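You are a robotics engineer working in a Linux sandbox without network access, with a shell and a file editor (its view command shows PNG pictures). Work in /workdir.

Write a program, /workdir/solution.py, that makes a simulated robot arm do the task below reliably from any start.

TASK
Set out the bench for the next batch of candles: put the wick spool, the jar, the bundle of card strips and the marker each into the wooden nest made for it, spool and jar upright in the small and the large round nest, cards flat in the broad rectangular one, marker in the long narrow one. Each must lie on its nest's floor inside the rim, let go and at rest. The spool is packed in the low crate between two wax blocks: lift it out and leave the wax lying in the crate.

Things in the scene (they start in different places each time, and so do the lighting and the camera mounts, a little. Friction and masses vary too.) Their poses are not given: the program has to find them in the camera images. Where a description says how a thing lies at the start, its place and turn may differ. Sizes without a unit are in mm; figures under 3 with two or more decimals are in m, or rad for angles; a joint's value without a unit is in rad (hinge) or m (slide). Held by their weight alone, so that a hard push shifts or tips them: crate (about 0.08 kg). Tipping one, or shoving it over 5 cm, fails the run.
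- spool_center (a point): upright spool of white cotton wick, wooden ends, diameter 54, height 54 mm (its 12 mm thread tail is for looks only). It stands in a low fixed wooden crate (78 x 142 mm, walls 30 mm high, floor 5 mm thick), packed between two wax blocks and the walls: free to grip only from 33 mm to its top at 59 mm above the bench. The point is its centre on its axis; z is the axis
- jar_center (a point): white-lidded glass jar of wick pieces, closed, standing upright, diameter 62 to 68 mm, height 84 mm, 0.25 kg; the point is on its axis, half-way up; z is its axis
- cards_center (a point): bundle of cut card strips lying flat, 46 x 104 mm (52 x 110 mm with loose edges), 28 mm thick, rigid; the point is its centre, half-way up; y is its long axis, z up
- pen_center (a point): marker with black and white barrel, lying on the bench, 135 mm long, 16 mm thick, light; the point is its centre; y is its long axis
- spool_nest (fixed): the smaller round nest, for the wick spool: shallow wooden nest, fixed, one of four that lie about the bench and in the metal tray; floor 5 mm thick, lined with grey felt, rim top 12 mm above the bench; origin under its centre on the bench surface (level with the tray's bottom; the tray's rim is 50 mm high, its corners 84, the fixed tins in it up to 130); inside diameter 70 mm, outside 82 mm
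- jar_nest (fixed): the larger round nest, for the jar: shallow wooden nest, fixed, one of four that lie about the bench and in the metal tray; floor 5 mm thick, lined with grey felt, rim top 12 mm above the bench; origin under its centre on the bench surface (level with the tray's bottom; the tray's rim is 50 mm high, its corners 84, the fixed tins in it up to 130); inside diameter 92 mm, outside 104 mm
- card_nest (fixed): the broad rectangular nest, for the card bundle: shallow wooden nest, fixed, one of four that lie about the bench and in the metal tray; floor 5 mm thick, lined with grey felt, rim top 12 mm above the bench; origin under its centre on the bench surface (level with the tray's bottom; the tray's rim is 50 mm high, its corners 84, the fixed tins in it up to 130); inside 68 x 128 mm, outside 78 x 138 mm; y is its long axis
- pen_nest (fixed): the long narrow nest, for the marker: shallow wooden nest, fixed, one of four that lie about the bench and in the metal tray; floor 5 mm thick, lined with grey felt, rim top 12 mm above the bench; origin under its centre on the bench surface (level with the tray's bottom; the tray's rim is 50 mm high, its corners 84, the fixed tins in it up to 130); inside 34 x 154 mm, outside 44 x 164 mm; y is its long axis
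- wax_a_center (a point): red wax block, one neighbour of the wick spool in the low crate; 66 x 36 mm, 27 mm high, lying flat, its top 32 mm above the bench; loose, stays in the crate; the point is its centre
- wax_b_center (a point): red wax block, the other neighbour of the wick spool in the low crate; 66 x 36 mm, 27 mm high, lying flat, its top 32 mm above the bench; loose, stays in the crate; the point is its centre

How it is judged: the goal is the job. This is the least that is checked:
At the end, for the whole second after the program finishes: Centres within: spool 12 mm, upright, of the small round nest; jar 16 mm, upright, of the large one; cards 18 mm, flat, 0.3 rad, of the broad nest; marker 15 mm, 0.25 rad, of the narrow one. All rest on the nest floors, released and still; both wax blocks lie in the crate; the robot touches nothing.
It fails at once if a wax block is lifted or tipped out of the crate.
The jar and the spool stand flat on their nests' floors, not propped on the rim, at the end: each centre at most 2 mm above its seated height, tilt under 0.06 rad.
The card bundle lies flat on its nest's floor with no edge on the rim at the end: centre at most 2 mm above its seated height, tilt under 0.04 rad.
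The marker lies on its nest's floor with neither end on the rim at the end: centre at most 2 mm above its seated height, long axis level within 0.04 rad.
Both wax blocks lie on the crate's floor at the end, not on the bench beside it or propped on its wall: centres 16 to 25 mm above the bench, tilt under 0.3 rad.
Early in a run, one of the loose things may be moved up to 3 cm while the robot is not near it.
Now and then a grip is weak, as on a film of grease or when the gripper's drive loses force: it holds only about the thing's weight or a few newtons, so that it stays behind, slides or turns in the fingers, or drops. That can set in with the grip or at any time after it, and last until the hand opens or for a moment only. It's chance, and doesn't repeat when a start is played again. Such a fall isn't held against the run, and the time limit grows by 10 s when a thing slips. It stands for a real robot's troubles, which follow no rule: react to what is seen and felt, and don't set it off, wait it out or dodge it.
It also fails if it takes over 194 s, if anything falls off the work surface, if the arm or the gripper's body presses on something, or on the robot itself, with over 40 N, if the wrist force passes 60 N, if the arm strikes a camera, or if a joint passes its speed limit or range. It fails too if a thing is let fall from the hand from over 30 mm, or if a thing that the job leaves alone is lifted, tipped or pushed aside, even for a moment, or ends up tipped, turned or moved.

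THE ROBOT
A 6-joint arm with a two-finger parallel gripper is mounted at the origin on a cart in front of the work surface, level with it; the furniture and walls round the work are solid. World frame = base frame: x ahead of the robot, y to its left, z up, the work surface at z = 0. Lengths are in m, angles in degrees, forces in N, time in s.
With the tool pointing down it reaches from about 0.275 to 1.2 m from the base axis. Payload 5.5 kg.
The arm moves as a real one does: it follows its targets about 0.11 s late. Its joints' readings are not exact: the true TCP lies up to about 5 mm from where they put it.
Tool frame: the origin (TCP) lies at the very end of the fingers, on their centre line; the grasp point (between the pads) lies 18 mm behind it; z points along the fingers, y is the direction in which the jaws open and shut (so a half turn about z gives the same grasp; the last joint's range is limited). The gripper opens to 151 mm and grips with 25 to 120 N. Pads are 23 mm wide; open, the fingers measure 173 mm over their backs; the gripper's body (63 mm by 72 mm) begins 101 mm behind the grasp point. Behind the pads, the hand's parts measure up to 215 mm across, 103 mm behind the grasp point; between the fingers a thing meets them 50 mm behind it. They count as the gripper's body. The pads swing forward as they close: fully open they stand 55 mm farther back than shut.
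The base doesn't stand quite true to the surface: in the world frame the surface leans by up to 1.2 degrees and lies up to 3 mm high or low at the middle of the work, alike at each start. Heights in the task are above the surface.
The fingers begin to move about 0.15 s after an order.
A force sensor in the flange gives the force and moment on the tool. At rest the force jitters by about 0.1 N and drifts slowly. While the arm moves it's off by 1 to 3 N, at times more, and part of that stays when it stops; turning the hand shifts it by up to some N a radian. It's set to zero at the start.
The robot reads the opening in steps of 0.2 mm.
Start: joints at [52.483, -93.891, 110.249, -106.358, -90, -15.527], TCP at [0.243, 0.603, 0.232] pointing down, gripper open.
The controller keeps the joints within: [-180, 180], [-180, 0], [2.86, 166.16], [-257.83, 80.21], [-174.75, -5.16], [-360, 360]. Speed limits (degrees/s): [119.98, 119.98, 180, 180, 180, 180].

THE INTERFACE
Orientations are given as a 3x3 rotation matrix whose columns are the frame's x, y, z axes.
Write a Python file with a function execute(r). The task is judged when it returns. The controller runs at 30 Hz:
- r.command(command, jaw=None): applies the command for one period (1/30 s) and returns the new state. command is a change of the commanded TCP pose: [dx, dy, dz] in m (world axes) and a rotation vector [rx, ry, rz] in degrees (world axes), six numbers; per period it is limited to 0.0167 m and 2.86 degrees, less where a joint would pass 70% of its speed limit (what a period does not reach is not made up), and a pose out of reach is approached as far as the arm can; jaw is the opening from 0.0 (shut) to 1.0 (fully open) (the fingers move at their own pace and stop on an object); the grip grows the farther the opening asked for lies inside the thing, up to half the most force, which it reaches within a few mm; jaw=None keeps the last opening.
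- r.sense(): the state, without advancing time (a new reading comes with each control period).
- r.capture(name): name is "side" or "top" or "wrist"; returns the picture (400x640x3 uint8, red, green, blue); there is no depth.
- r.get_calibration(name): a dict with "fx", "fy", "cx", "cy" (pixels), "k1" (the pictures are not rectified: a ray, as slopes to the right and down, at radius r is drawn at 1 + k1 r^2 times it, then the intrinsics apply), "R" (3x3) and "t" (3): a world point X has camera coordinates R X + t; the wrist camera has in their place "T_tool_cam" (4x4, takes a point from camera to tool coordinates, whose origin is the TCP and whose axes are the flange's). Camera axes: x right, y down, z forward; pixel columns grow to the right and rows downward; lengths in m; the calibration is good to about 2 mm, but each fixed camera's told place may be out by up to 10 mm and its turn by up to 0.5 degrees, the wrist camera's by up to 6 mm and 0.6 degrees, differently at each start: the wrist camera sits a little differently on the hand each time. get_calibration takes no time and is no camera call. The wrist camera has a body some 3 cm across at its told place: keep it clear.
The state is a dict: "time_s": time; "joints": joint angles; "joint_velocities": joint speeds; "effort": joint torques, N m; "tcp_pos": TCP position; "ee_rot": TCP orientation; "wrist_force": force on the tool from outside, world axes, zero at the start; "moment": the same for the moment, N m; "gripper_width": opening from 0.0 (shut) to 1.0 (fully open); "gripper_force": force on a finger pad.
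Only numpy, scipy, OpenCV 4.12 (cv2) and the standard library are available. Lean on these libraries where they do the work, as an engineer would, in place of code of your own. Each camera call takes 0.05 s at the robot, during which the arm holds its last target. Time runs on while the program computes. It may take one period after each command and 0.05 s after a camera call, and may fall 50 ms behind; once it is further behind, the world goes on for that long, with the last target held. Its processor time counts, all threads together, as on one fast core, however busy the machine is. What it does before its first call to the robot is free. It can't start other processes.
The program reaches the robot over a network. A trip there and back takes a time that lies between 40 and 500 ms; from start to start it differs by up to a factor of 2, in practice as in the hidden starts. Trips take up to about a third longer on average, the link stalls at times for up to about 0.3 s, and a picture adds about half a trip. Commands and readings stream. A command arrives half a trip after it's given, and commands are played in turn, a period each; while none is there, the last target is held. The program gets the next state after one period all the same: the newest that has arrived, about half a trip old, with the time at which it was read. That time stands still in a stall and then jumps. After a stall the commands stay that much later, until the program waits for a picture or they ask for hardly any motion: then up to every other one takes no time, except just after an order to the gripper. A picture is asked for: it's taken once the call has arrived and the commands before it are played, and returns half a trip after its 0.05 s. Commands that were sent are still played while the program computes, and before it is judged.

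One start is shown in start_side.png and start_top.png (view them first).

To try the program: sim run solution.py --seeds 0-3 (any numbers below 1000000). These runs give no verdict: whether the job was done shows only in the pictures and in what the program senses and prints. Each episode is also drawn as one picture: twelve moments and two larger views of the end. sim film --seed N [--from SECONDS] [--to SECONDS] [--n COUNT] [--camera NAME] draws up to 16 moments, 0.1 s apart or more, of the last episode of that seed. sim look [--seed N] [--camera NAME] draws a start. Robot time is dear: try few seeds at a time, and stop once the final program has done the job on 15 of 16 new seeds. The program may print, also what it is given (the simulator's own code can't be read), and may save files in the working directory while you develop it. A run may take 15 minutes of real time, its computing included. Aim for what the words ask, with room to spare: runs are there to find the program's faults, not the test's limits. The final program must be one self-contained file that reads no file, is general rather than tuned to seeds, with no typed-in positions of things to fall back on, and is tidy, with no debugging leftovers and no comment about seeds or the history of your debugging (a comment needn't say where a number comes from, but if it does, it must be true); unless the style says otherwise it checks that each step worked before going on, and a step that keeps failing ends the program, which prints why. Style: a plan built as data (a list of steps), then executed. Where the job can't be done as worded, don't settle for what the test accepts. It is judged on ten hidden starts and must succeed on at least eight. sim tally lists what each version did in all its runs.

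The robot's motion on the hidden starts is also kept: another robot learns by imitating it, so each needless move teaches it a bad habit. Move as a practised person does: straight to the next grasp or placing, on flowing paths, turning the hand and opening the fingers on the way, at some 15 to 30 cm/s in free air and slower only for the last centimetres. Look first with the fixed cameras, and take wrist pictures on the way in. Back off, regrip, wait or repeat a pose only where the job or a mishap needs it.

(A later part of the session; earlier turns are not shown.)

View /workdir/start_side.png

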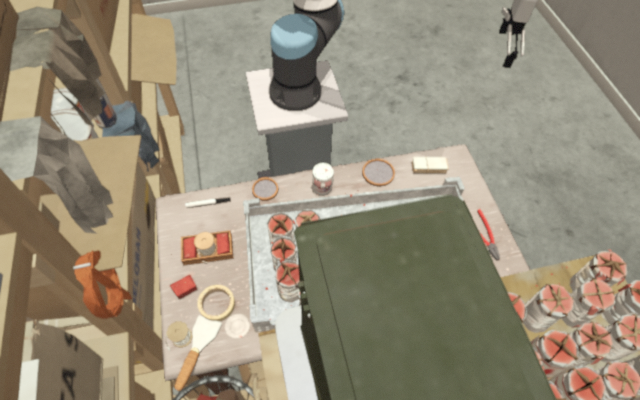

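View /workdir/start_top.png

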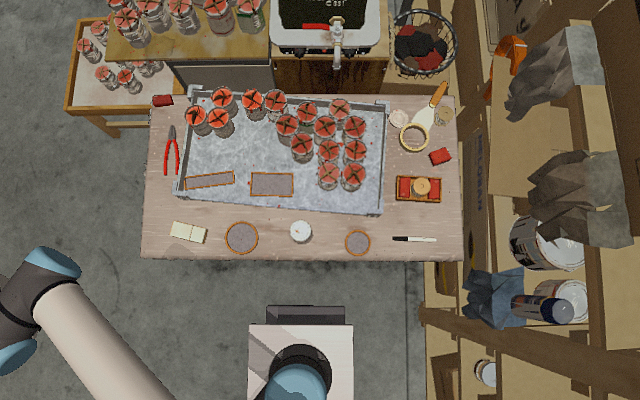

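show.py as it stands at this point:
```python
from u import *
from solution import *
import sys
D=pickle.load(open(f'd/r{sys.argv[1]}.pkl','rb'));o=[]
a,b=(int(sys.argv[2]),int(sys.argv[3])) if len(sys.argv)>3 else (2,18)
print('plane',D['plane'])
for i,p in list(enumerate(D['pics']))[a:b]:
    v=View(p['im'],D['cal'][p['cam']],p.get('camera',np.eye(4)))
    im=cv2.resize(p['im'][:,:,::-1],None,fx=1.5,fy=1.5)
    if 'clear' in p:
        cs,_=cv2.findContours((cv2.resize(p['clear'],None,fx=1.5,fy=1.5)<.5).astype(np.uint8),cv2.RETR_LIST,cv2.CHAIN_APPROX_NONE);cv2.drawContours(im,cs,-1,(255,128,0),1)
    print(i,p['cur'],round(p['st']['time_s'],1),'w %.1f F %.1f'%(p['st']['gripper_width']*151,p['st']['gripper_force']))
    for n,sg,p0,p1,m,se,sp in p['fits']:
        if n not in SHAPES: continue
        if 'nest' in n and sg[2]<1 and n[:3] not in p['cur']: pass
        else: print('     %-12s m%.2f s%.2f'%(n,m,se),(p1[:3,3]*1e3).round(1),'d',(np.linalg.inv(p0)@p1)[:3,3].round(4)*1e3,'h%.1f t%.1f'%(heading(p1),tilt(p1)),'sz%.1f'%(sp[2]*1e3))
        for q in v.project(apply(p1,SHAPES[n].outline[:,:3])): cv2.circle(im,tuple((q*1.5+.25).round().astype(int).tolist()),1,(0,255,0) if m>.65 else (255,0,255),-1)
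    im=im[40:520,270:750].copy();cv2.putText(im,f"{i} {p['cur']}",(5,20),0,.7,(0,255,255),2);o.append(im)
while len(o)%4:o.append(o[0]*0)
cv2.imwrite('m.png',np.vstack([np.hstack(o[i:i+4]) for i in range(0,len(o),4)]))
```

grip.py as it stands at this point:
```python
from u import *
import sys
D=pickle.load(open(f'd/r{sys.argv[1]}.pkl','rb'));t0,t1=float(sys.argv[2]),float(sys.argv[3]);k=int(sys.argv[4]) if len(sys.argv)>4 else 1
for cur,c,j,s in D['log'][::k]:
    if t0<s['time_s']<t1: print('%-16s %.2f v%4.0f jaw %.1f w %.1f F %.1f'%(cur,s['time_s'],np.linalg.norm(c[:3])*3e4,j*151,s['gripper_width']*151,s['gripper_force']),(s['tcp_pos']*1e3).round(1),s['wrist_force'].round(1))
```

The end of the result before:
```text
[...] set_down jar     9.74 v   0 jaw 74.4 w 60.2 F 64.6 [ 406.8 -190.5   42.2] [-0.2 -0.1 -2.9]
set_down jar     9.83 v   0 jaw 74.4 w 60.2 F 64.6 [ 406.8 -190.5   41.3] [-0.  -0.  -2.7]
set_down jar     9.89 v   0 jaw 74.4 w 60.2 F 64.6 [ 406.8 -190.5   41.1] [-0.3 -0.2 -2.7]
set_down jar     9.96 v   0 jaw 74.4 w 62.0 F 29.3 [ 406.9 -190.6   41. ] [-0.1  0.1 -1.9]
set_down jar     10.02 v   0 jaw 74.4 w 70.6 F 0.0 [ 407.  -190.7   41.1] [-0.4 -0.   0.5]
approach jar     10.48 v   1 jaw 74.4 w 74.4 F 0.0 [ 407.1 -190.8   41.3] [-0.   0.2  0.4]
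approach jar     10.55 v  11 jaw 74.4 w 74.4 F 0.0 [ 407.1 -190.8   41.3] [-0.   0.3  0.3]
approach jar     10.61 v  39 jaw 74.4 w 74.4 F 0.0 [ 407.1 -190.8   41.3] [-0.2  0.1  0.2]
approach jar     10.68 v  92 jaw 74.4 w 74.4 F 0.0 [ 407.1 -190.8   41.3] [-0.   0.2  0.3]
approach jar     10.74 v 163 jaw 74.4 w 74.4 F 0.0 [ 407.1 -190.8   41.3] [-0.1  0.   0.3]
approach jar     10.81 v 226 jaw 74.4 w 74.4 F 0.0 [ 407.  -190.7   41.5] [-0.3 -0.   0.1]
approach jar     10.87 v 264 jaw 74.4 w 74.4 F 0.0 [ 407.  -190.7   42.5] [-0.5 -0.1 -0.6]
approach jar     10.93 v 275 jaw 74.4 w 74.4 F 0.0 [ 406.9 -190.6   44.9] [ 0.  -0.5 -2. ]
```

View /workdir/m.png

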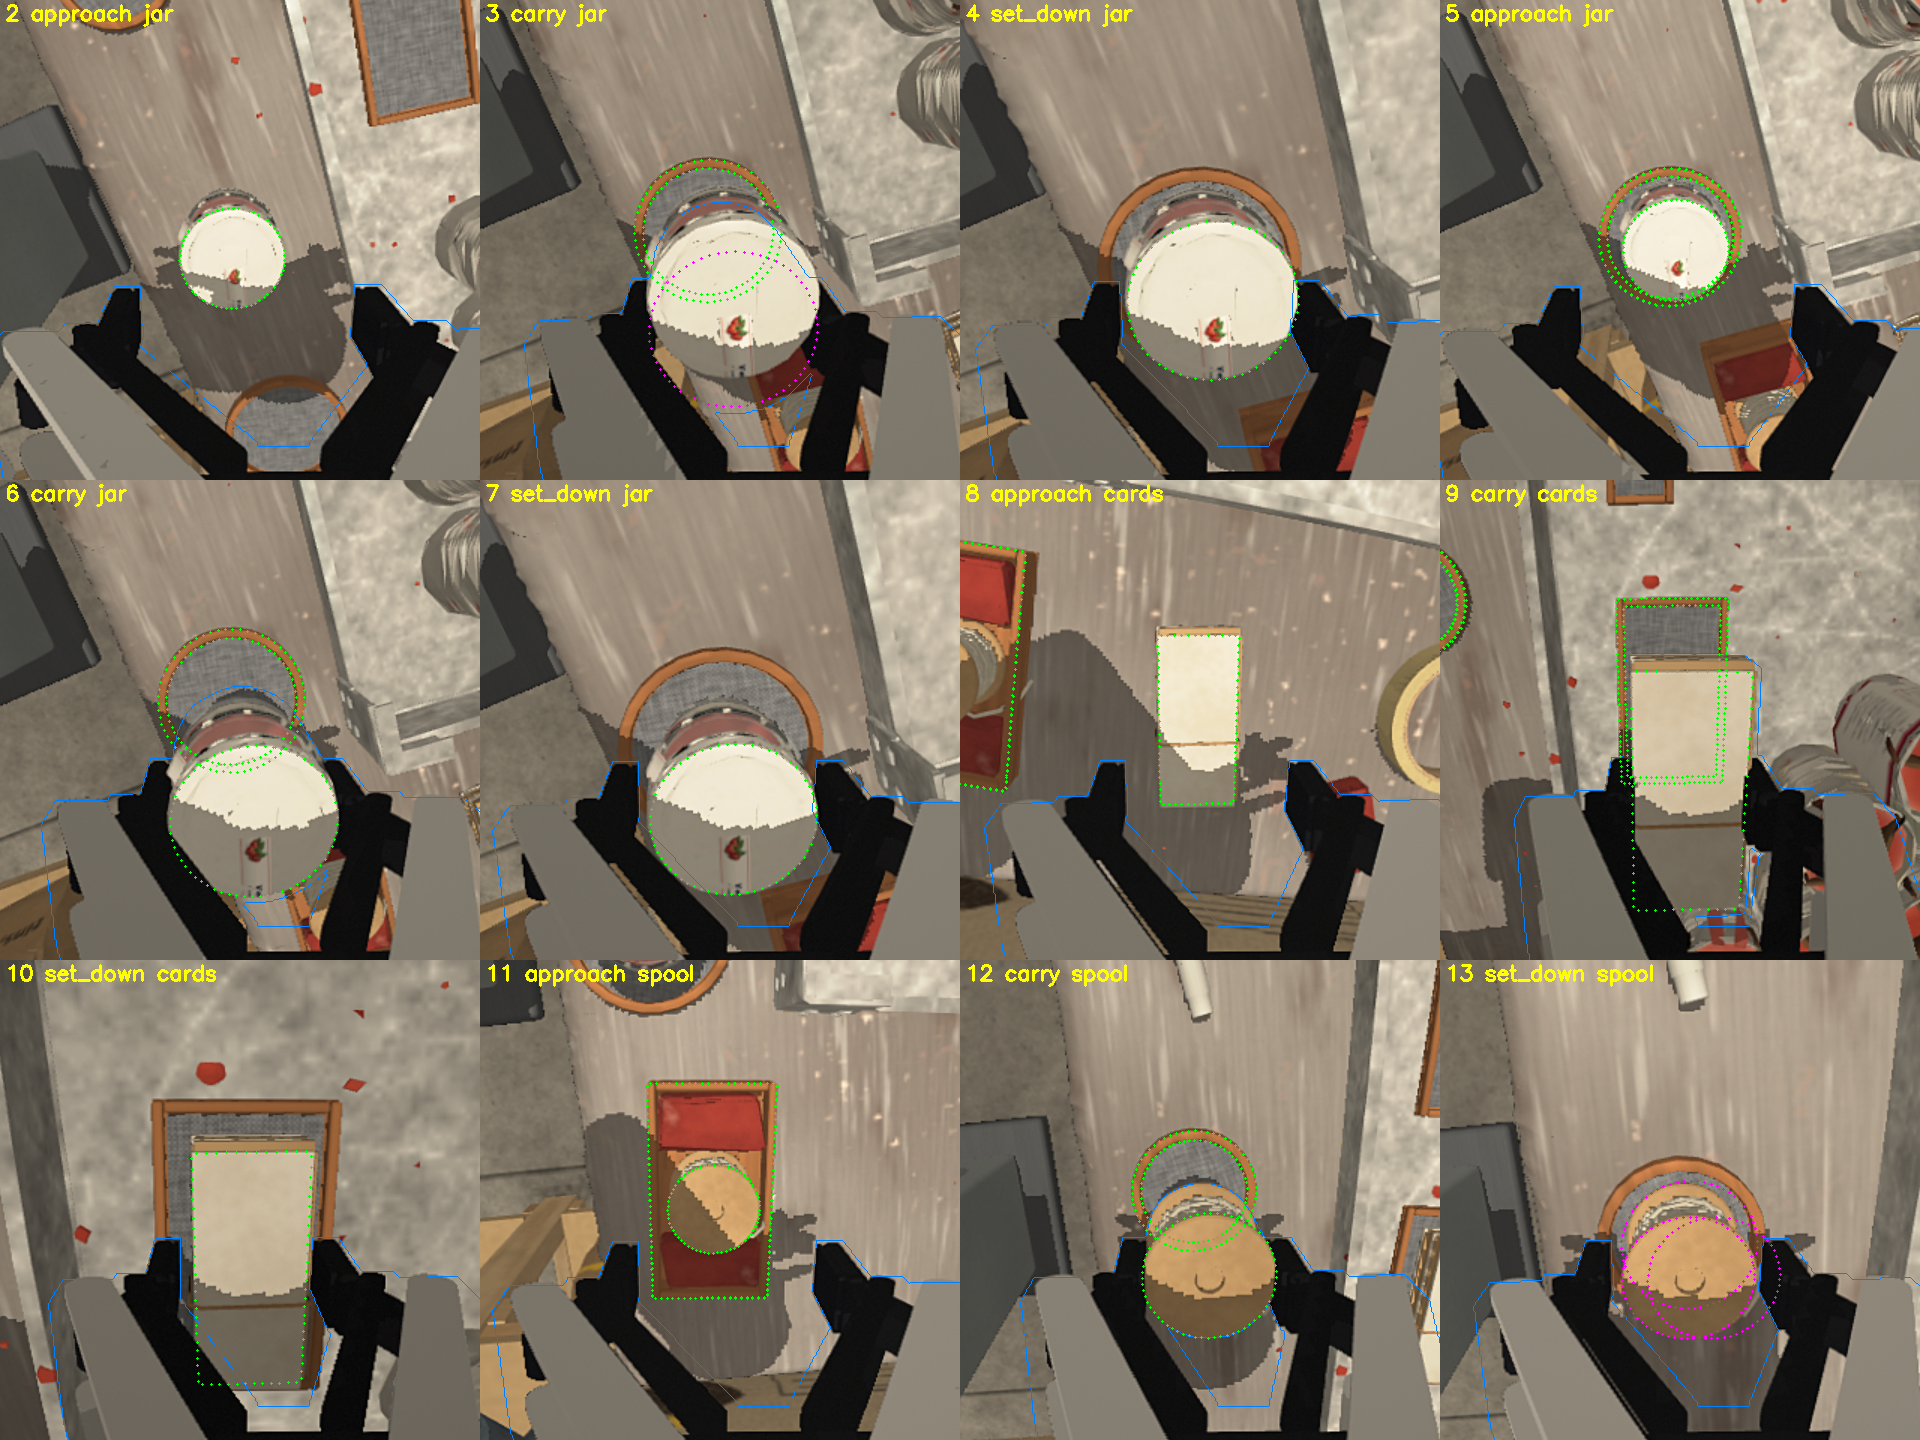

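```bash
cd /workdir; python3 show.py 1 2 14; python3 grip.py 1 5.8 7.5 1; sim film --seed 0 --from 5.6 --to 7.1 --camera wrist
```

View /workdir/m.png

```text
plane [-0.002  0.     0.007]
2 approach jar 4.5 w 90.1 F 0.0
     jar          m0.84 s1.00 [419.5 -72.8  -2.5] d [-0.1 -0.5 -0. ] h0.0 t0.0 sz0.0
3 carry jar 9.3 w 57.8 F 59.2
     jar          m0.07 s0.44 [632.8 273.2 159.9] d [ 0.2  0.  -0.1] h68.0 t0.2 sz3.9
     jar nest     m0.99 s0.64 [636.8 276.7  -0.1] d [ 0.1 -0.3 -0. ] h-0.0 t0.0 sz0.0
4 set_down jar 11.6 w 71.9 F 0.0
     jar          m0.47 s0.56 [632.5 269.1   4.9] d [-0.9 -2.2  0. ] h68.0 t0.0 sz0.0
     jar          m0.50 s0.47 [635.2 266.8   4.9] d [-0.9  7.9  0. ] h68.0 t0.0 sz0.0
5 approach jar 13.0 w 90.1 F 0.0
     jar nest     m0.66 s1.00 [636.  276.7  -0.1] d [-0.9  0.  -0. ] h-0.0 t0.0 sz0.0
     jar          m0.73 s1.00 [632.8 265.3   4.8] d [ 1.8 -0.3  0. ] h68.0 t0.0 sz0.0
6 carry jar 16.5 w 61.3 F 64.2
     jar          m0.92 s0.41 [634.6 274.7 165.7] d [-2.4  0.5  5.7] h68.0 t3.0 sz1.8
     jar nest     m0.93 s0.64 [636.6 276.6  -0.1] d [ 0.7 -0.1 -0. ] h-0.0 t0.0 sz0.0
7 set_down jar 18.8 w 75.2 F 0.0
     jar          m0.18 s0.59 [644.6 267.9   4.9] d [1.2 0.5 0. ] h68.0 t0.0 sz0.0
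8 approach jar 20.3 w 90.1 F 0.0
     jar nest     m0.64 s1.00 [636.  276.6  -0.1] d [-0.6 -0.  -0. ] h-0.0 t0.0 sz0.0
     jar          m0.69 s1.00 [634.  267.3   4.9] d [-0.2 -0.5 -0. ] h68.0 t0.0 sz0.0
9 carry jar 23.7 w 61.3 F 64.6
     jar          m0.97 s0.45 [636.5 276.8 158.3] d [ 0.1  0.2 -1.7] h68.0 t0.9 sz1.8
     jar nest     m0.99 s0.62 [636.4 276.7  -0.1] d [-0.2  0.  -0. ] h-0.0 t0.0 sz0.0
10 set_down jar 26.1 w 75.2 F 0.0
     jar          m0.17 s0.72 [643.5 275.1   4.9] d [-0.7  2.9  0. ] h68.0 t0.0 sz0.0
     jar          m0.23 s0.34 [637.7 259.6   4.8] d [ 0.2 -3.5  0. ] h68.0 t0.0 sz0.0
11 approach jar 27.5 w 90.1 F 0.0
     jar nest     m0.68 s1.00 [635.9 276.7  -0.1] d [-0.5  0.  -0. ] h-0.0 t0.0 sz0.0
     jar          m0.66 s1.00 [635.9 276.5   4.9] d [ 1.  -0.1 -0. ] h68.0 t0.0 sz0.0
12 carry jar 30.9 w 61.3 F 64.7
     jar          m0.93 s0.45 [635.7 276.6 158.1] d [-0.2  0.2 -1.9] h68.0 t0.9 sz1.8
     jar nest     m0.96 s0.62 [636.3 276.5  -0.1] d [ 0.4 -0.2 -0. ] h-0.0 t0.0 sz0.0
13 set_down jar 33.3 w 75.2 F 0.0
     jar          m0.15 s0.72 [642.9 275.6   4.9] d [-0.3  3.6  0. ] h68.0 t0.0 sz0.0
     jar          m0.17 s0.38 [635.4 261.3   4.8] d [ 1.1 -0.7  0. ] h68.0 t0.0 sz0.0
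grasp jar        5.82 v   0 jaw 51.0 w 90.1 F 0.0 [419.3 -72.6  42.3] [-0.3  0.2 -1. ]
grasp jar        5.84 v   0 jaw 51.0 w 90.1 F 0.0 [419.3 -72.6  41. ] [ 0.3  0.1 -0.3]
grasp jar        5.88 v   0 jaw 51.0 w 90.1 F 0.0 [419.3 -72.6  39.2] [-0.2  0.4 -0.5]
grasp jar        5.90 v   0 jaw 51.0 w 90.1 F 0.0 [419.3 -72.7  38.7] [-0.3  0.5 -0.2]
grasp jar        5.95 v   0 jaw 51.0 w 90.1 F 0.0 [419.3 -72.7  37.4] [-0.4  0.4 -0.4]
grasp jar        5.97 v   0 jaw 51.0 w 90.1 F 0.0 [419.3 -72.7  36.9] [-0.7  0.1 -0.2]
grasp jar        6.02 v   0 jaw 51.0 w 90.1 F 0.0 [419.4 -72.7  36.3] [-0.1  0.4 -0.2]
grasp jar        6.04 v   0 jaw 51.0 w 90.1 F 0.0 [419.4 -72.7  36. ] [ 0.1 -0.1  0.1]
grasp jar        6.08 v   0 jaw 51.0 w 90.1 F 0.0 [419.4 -72.7  35.8] [ 0.3 -0.   0.2]
grasp jar        6.12 v   0 jaw 51.0 w 90.1 F 0.0 [419.4 -72.7  35.7] [0.1 0.3 0.1]
grasp jar        6.12 v   0 jaw 51.0 w 90.1 F 0.0 [419.4 -72.7  35.7] [0.2 0.2 0. ]
grasp jar        6.16 v   0 jaw 51.0 w 90.1 F 0.0 [419.4 -72.7  35.6] [0.2 0.1 0. ]
grasp jar        6.21 v   0 jaw 51.0 w 90.1 F 0.0 [419.4 -72.8  35.6] [0.  0.1 0.3]
grasp jar        6.25 v   0 jaw 51.0 w 85.0 F 0.0 [419.5 -72.8  35.6] [-0.   0.3  0. ]
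grasp jar        6.28 v   0 jaw 51.0 w 81.0 F 0.0 [419.5 -72.8  35.6] [-0.   0.1  0.1]
grasp jar        6.32 v   0 jaw 51.0 w 74.4 F 0.0 [419.5 -72.8  35.6] [-0.1  0.1 -0.2]
grasp jar        6.35 v   0 jaw 51.0 w 69.0 F 0.0 [419.5 -72.8  35.6] [-0.1  0.  -0.2]
grasp jar        6.38 v   0 jaw 51.0 w 65.1 F 0.2 [419.4 -72.8  35.6] [-0.5  0.6  0.2]
grasp jar        6.42 v   0 jaw 51.0 w 59.1 F 37.6 [419.6 -72.9  35.7] [-8.6  4.7 33.9]
grasp jar        6.45 v   0 jaw 51.0 w 58.0 F 56.5 [420.2 -73.3  36.4] [-1.   0.7 12.4]
grasp jar        6.47 v   0 jaw 51.0 w 58.0 F 56.7 [420.2 -73.3  36.4] [-1.6  1.4 12.4]
carry jar        6.52 v   1 jaw 51.0 w 58.0 F 56.7 [420.2 -73.3  36.4] [-1.4  0.9 13.1]
carry jar        6.55 v   4 jaw 51.0 w 58.0 F 56.7 [420.2 -73.3  36.4] [-1.2  1.1 13. ]
carry jar        6.58 v  11 jaw 51.0 w 58.0 F 56.7 [420.2 -73.3  36.4] [-1.3  0.9 13.1]
carry jar        6.62 v  22 jaw 51.0 w 58.0 F 56.7 [420.2 -73.3  36.4] [-1.3  1.  13.1]
carry jar        6.65 v  39 jaw 51.0 w 58.0 F 56.7 [420.2 -73.3  36.4] [-1.3  1.1 13. ]
carry jar        6.67 v  62 jaw 51.0 w 58.0 F 56.7 [420.2 -73.3  36.4] [-1.3  0.9 13.2]
carry jar        6.69 v  92 jaw 51.0 w 58.0 F 56.7 [420.2 -73.3  36.4] [-1.2  1.1 13.2]
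carry jar        6.75 v 127 jaw 51.0 w 58.0 F 56.7 [420.2 -73.3  36.4] [-1.2  1.1 13.1]
carry jar        6.78 v 163 jaw 51.0 w 58.0 F 56.7 [420.2 -73.3  36.4] [-1.2  1.  13. ]
carry jar        6.82 v 197 jaw 51.0 w 58.0 F 56.7 [420.2 -73.3  36.4] [-1.2  1.  12.8]
carry jar        6.85 v 226 jaw 51.0 w 58.0 F 56.6 [420.2 -73.3  36.4] [-1.   0.9 12.1]
carry jar        6.88 v 247 jaw 51.0 w 58.0 F 56.7 [420.2 -73.3  36.4] [-0.4  0.6 10.4]
carry jar        6.92 v 256 jaw 51.0 w 58.0 F 58.0 [420.1 -73.2  36.5] [ 1.1 -0.6  3.4]
carry jar        6.95 v 252 jaw 51.0 w 57.8 F 59.2 [419.8 -73.   36.7] [ 0.   0.3 -2.4]
carry jar        6.97 v 238 jaw 51.0 w 57.8 F 59.2 [419.5 -72.8  37. ] [-0.2  0.5 -3.2]
carry jar        7.02 v 223 jaw 51.0 w 57.8 F 59.2 [419.2 -72.6  38.3] [ 0.1 -0.  -3.9]
carry jar        7.05 v 217 jaw 51.0 w 57.8 F 59.2 [419.  -72.5  40.2] [ 0.6  0.1 -4.6]
carry jar        7.08 v 223 jaw 51.0 w 57.8 F 59.2 [418.9 -72.4  43.1] [-0.2  0.3 -4. ]
carry jar        7.12 v 239 jaw 51.0 w 57.8 F 59.2 [418.9 -72.4  47. ] [-0.7  1.4 -3.9]
carry jar        7.13 v 257 jaw 51.0 w 57.8 F 59.2 [418.9 -72.4  49.4] [-0.5  1.2 -3.8]
carry jar        7.18 v 271 jaw 51.0 w 57.8 F 59.2 [418.9 -72.4  58.2] [-0.9  0.6 -5.1]
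carry jar        7.22 v 278 jaw 51.0 w 57.8 F 59.2 [419.  -72.3  65.2] [ 0.2  0.4 -4.6]
carry jar        7.25 v 280 jaw 51.0 w 57.8 F 59.2 [419.2 -72.3  72.9] [-0.4 -0.7 -3.6]
carry jar        7.27 v 280 jaw 51.0 w 57.8 F 59.2 [419.4 -72.1  76.9] [-0.4 -1.8 -3.1]
carry jar        7.29 v 280 jaw 51.0 w 57.8 F 59.2 [419.8 -71.7  83. ] [-0.5 -2.4 -2.7]
carry jar        7.35 v 280 jaw 51.0 w 57.8 F 59.2 [421.7 -69.5  96.6] [-2.2 -2.4 -0.7]
carry jar        7.38 v 280 jaw 51.0 w 57.8 F 59.2 [423.4 -66.9 103.4] [-2.  -2.3 -0.6]
carry jar        7.41 v 280 jaw 51.0 w 57.8 F 59.2 [425.1 -64.4 107.9] [-1.7 -3.  -0.1]
carry jar        7.45 v 280 jaw 51.0 w 57.8 F 59.2 [428.7 -58.7 114.1] [-0.5 -1.7  0.7]
carry jar        7.48 v 280 jaw 51.0 w 57.8 F 59.2 [432.2 -53.1 118. ] [-0.6 -1.7 -0.1]
picture: /workdir/pics/part_0_0.png
```

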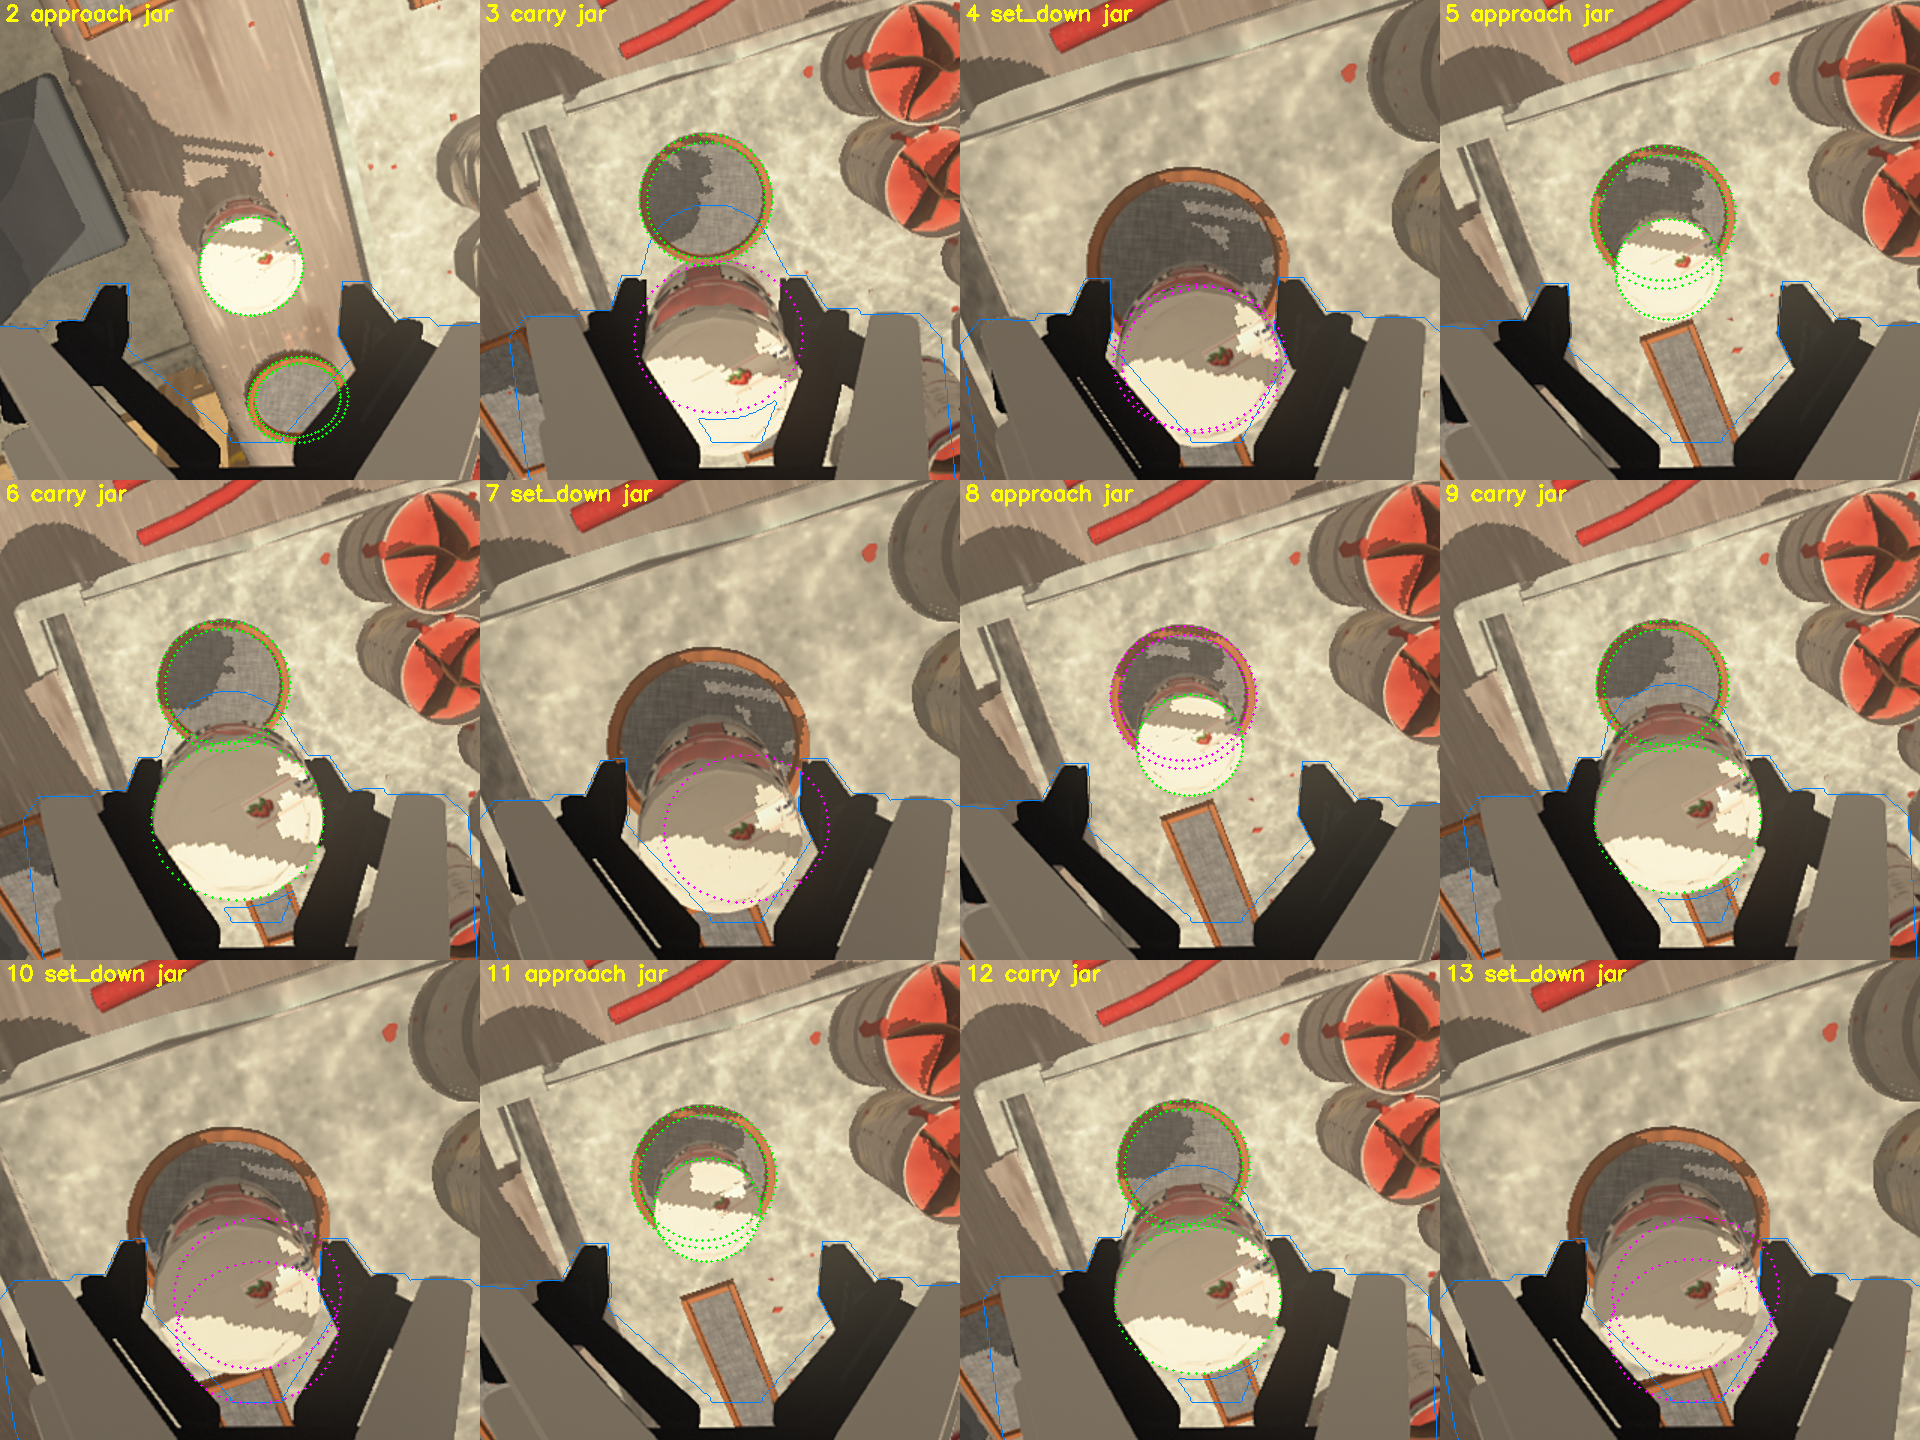

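View /workdir/pics/part_0_0.png

```bash
cd /workdir; sim film --seed 1 --from 4.2 --to 6.6 --camera wrist;  python3 grip.py 1 13.8 15 2
```

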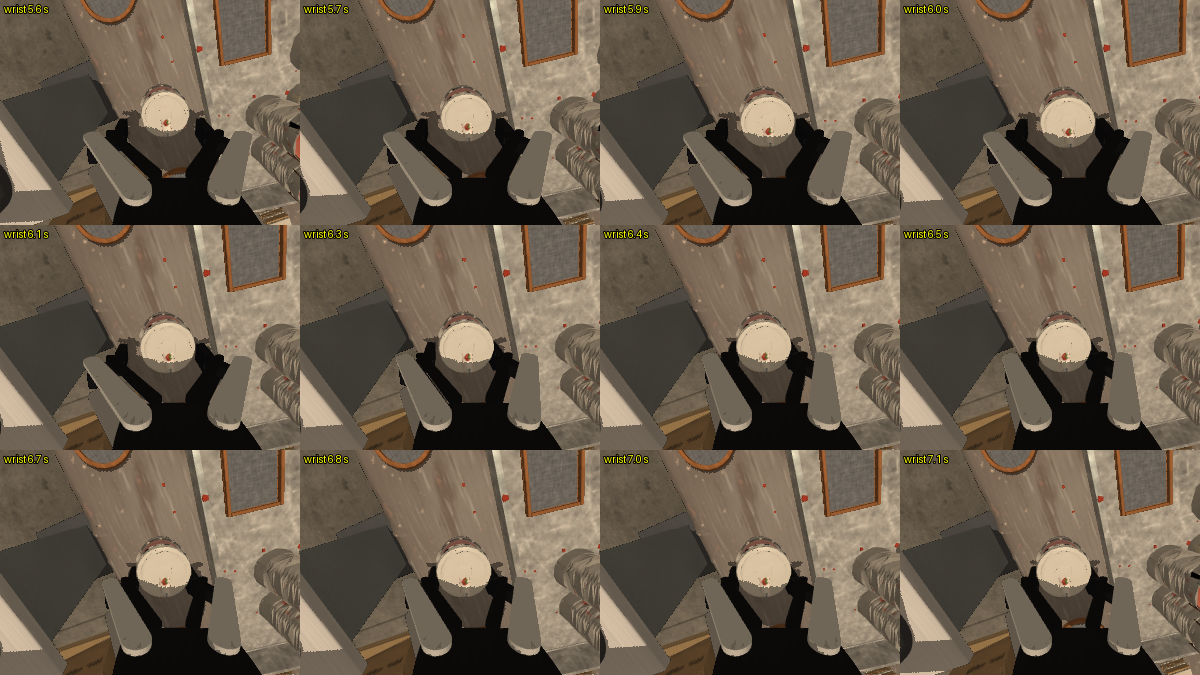

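```text
picture: /workdir/pics/part_1_1.png
grasp jar        13.84 v 110 jaw 90.0 w 90.1 F 0.0 [633.8 267.6 116.6] [ 0.3 -0.2 -0.7]
grasp jar        13.91 v  74 jaw 90.0 w 90.1 F 0.0 [633.2 266.3 104.7] [ 0.4 -0.5  0.1]
grasp jar        13.97 v  49 jaw 90.0 w 90.1 F 0.0 [633.  265.7  94.3] [-0.2  0.6  0.2]
grasp jar        14.04 v  32 jaw 90.0 w 90.1 F 0.0 [632.8 265.4  81. ] [ 0.4 -0.6  0.6]
grasp jar        14.11 v  17 jaw 90.0 w 90.1 F 0.0 [632.7 265.3  70.1] [ 0.4 -0.3 -0.2]
grasp jar        14.18 v   5 jaw 90.0 w 90.1 F 0.0 [632.7 265.3  61. ] [0.9 0.3 0.5]
grasp jar        14.24 v   0 jaw 90.0 w 90.1 F 0.0 [632.5 265.2  54.1] [-0.  -0.   0.1]
grasp jar        14.31 v   0 jaw 51.0 w 90.1 F 0.0 [632.5 265.2  49.4] [ 0.1 -0.  -0.4]
grasp jar        14.38 v   0 jaw 51.0 w 90.1 F 0.0 [632.5 265.2  46.3] [-0.2  0.1 -0. ]
grasp jar        14.43 v   0 jaw 51.0 w 90.1 F 0.0 [632.6 265.2  44.7] [ 0.3  0.2 -0.5]
grasp jar        14.50 v   0 jaw 51.0 w 90.1 F 0.0 [632.6 265.3  43.4] [-0.2  0.5 -0.6]
grasp jar        14.57 v   0 jaw 51.0 w 90.1 F 0.0 [632.7 265.3  43. ] [-0.2  0.2 -0.1]
grasp jar        14.64 v   0 jaw 51.0 w 90.1 F 0.0 [632.7 265.3  42.9] [0.1 0.4 0.2]
grasp jar        14.70 v   0 jaw 51.0 w 85.0 F 0.0 [632.7 265.3  42.9] [ 0.5  0.4 -0.1]
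grasp jar        14.77 v   0 jaw 51.0 w 74.4 F 0.0 [632.8 265.3  43. ] [ 0.3  0.4 -0. ]
grasp jar        14.84 v   0 jaw 51.0 w 62.6 F 22.7 [632.8 265.3  43. ] [-7.9  5.2 18.6]
grasp jar        14.91 v   0 jaw 51.0 w 61.3 F 63.1 [633.4 265.5  43.6] [0.1 1.3 5.7]
carry jar        14.97 v   4 jaw 51.0 w 61.3 F 63.1 [633.4 265.5  43.6] [0.2 1.3 6. ]
```

View /workdir/pics/part_1_1.png

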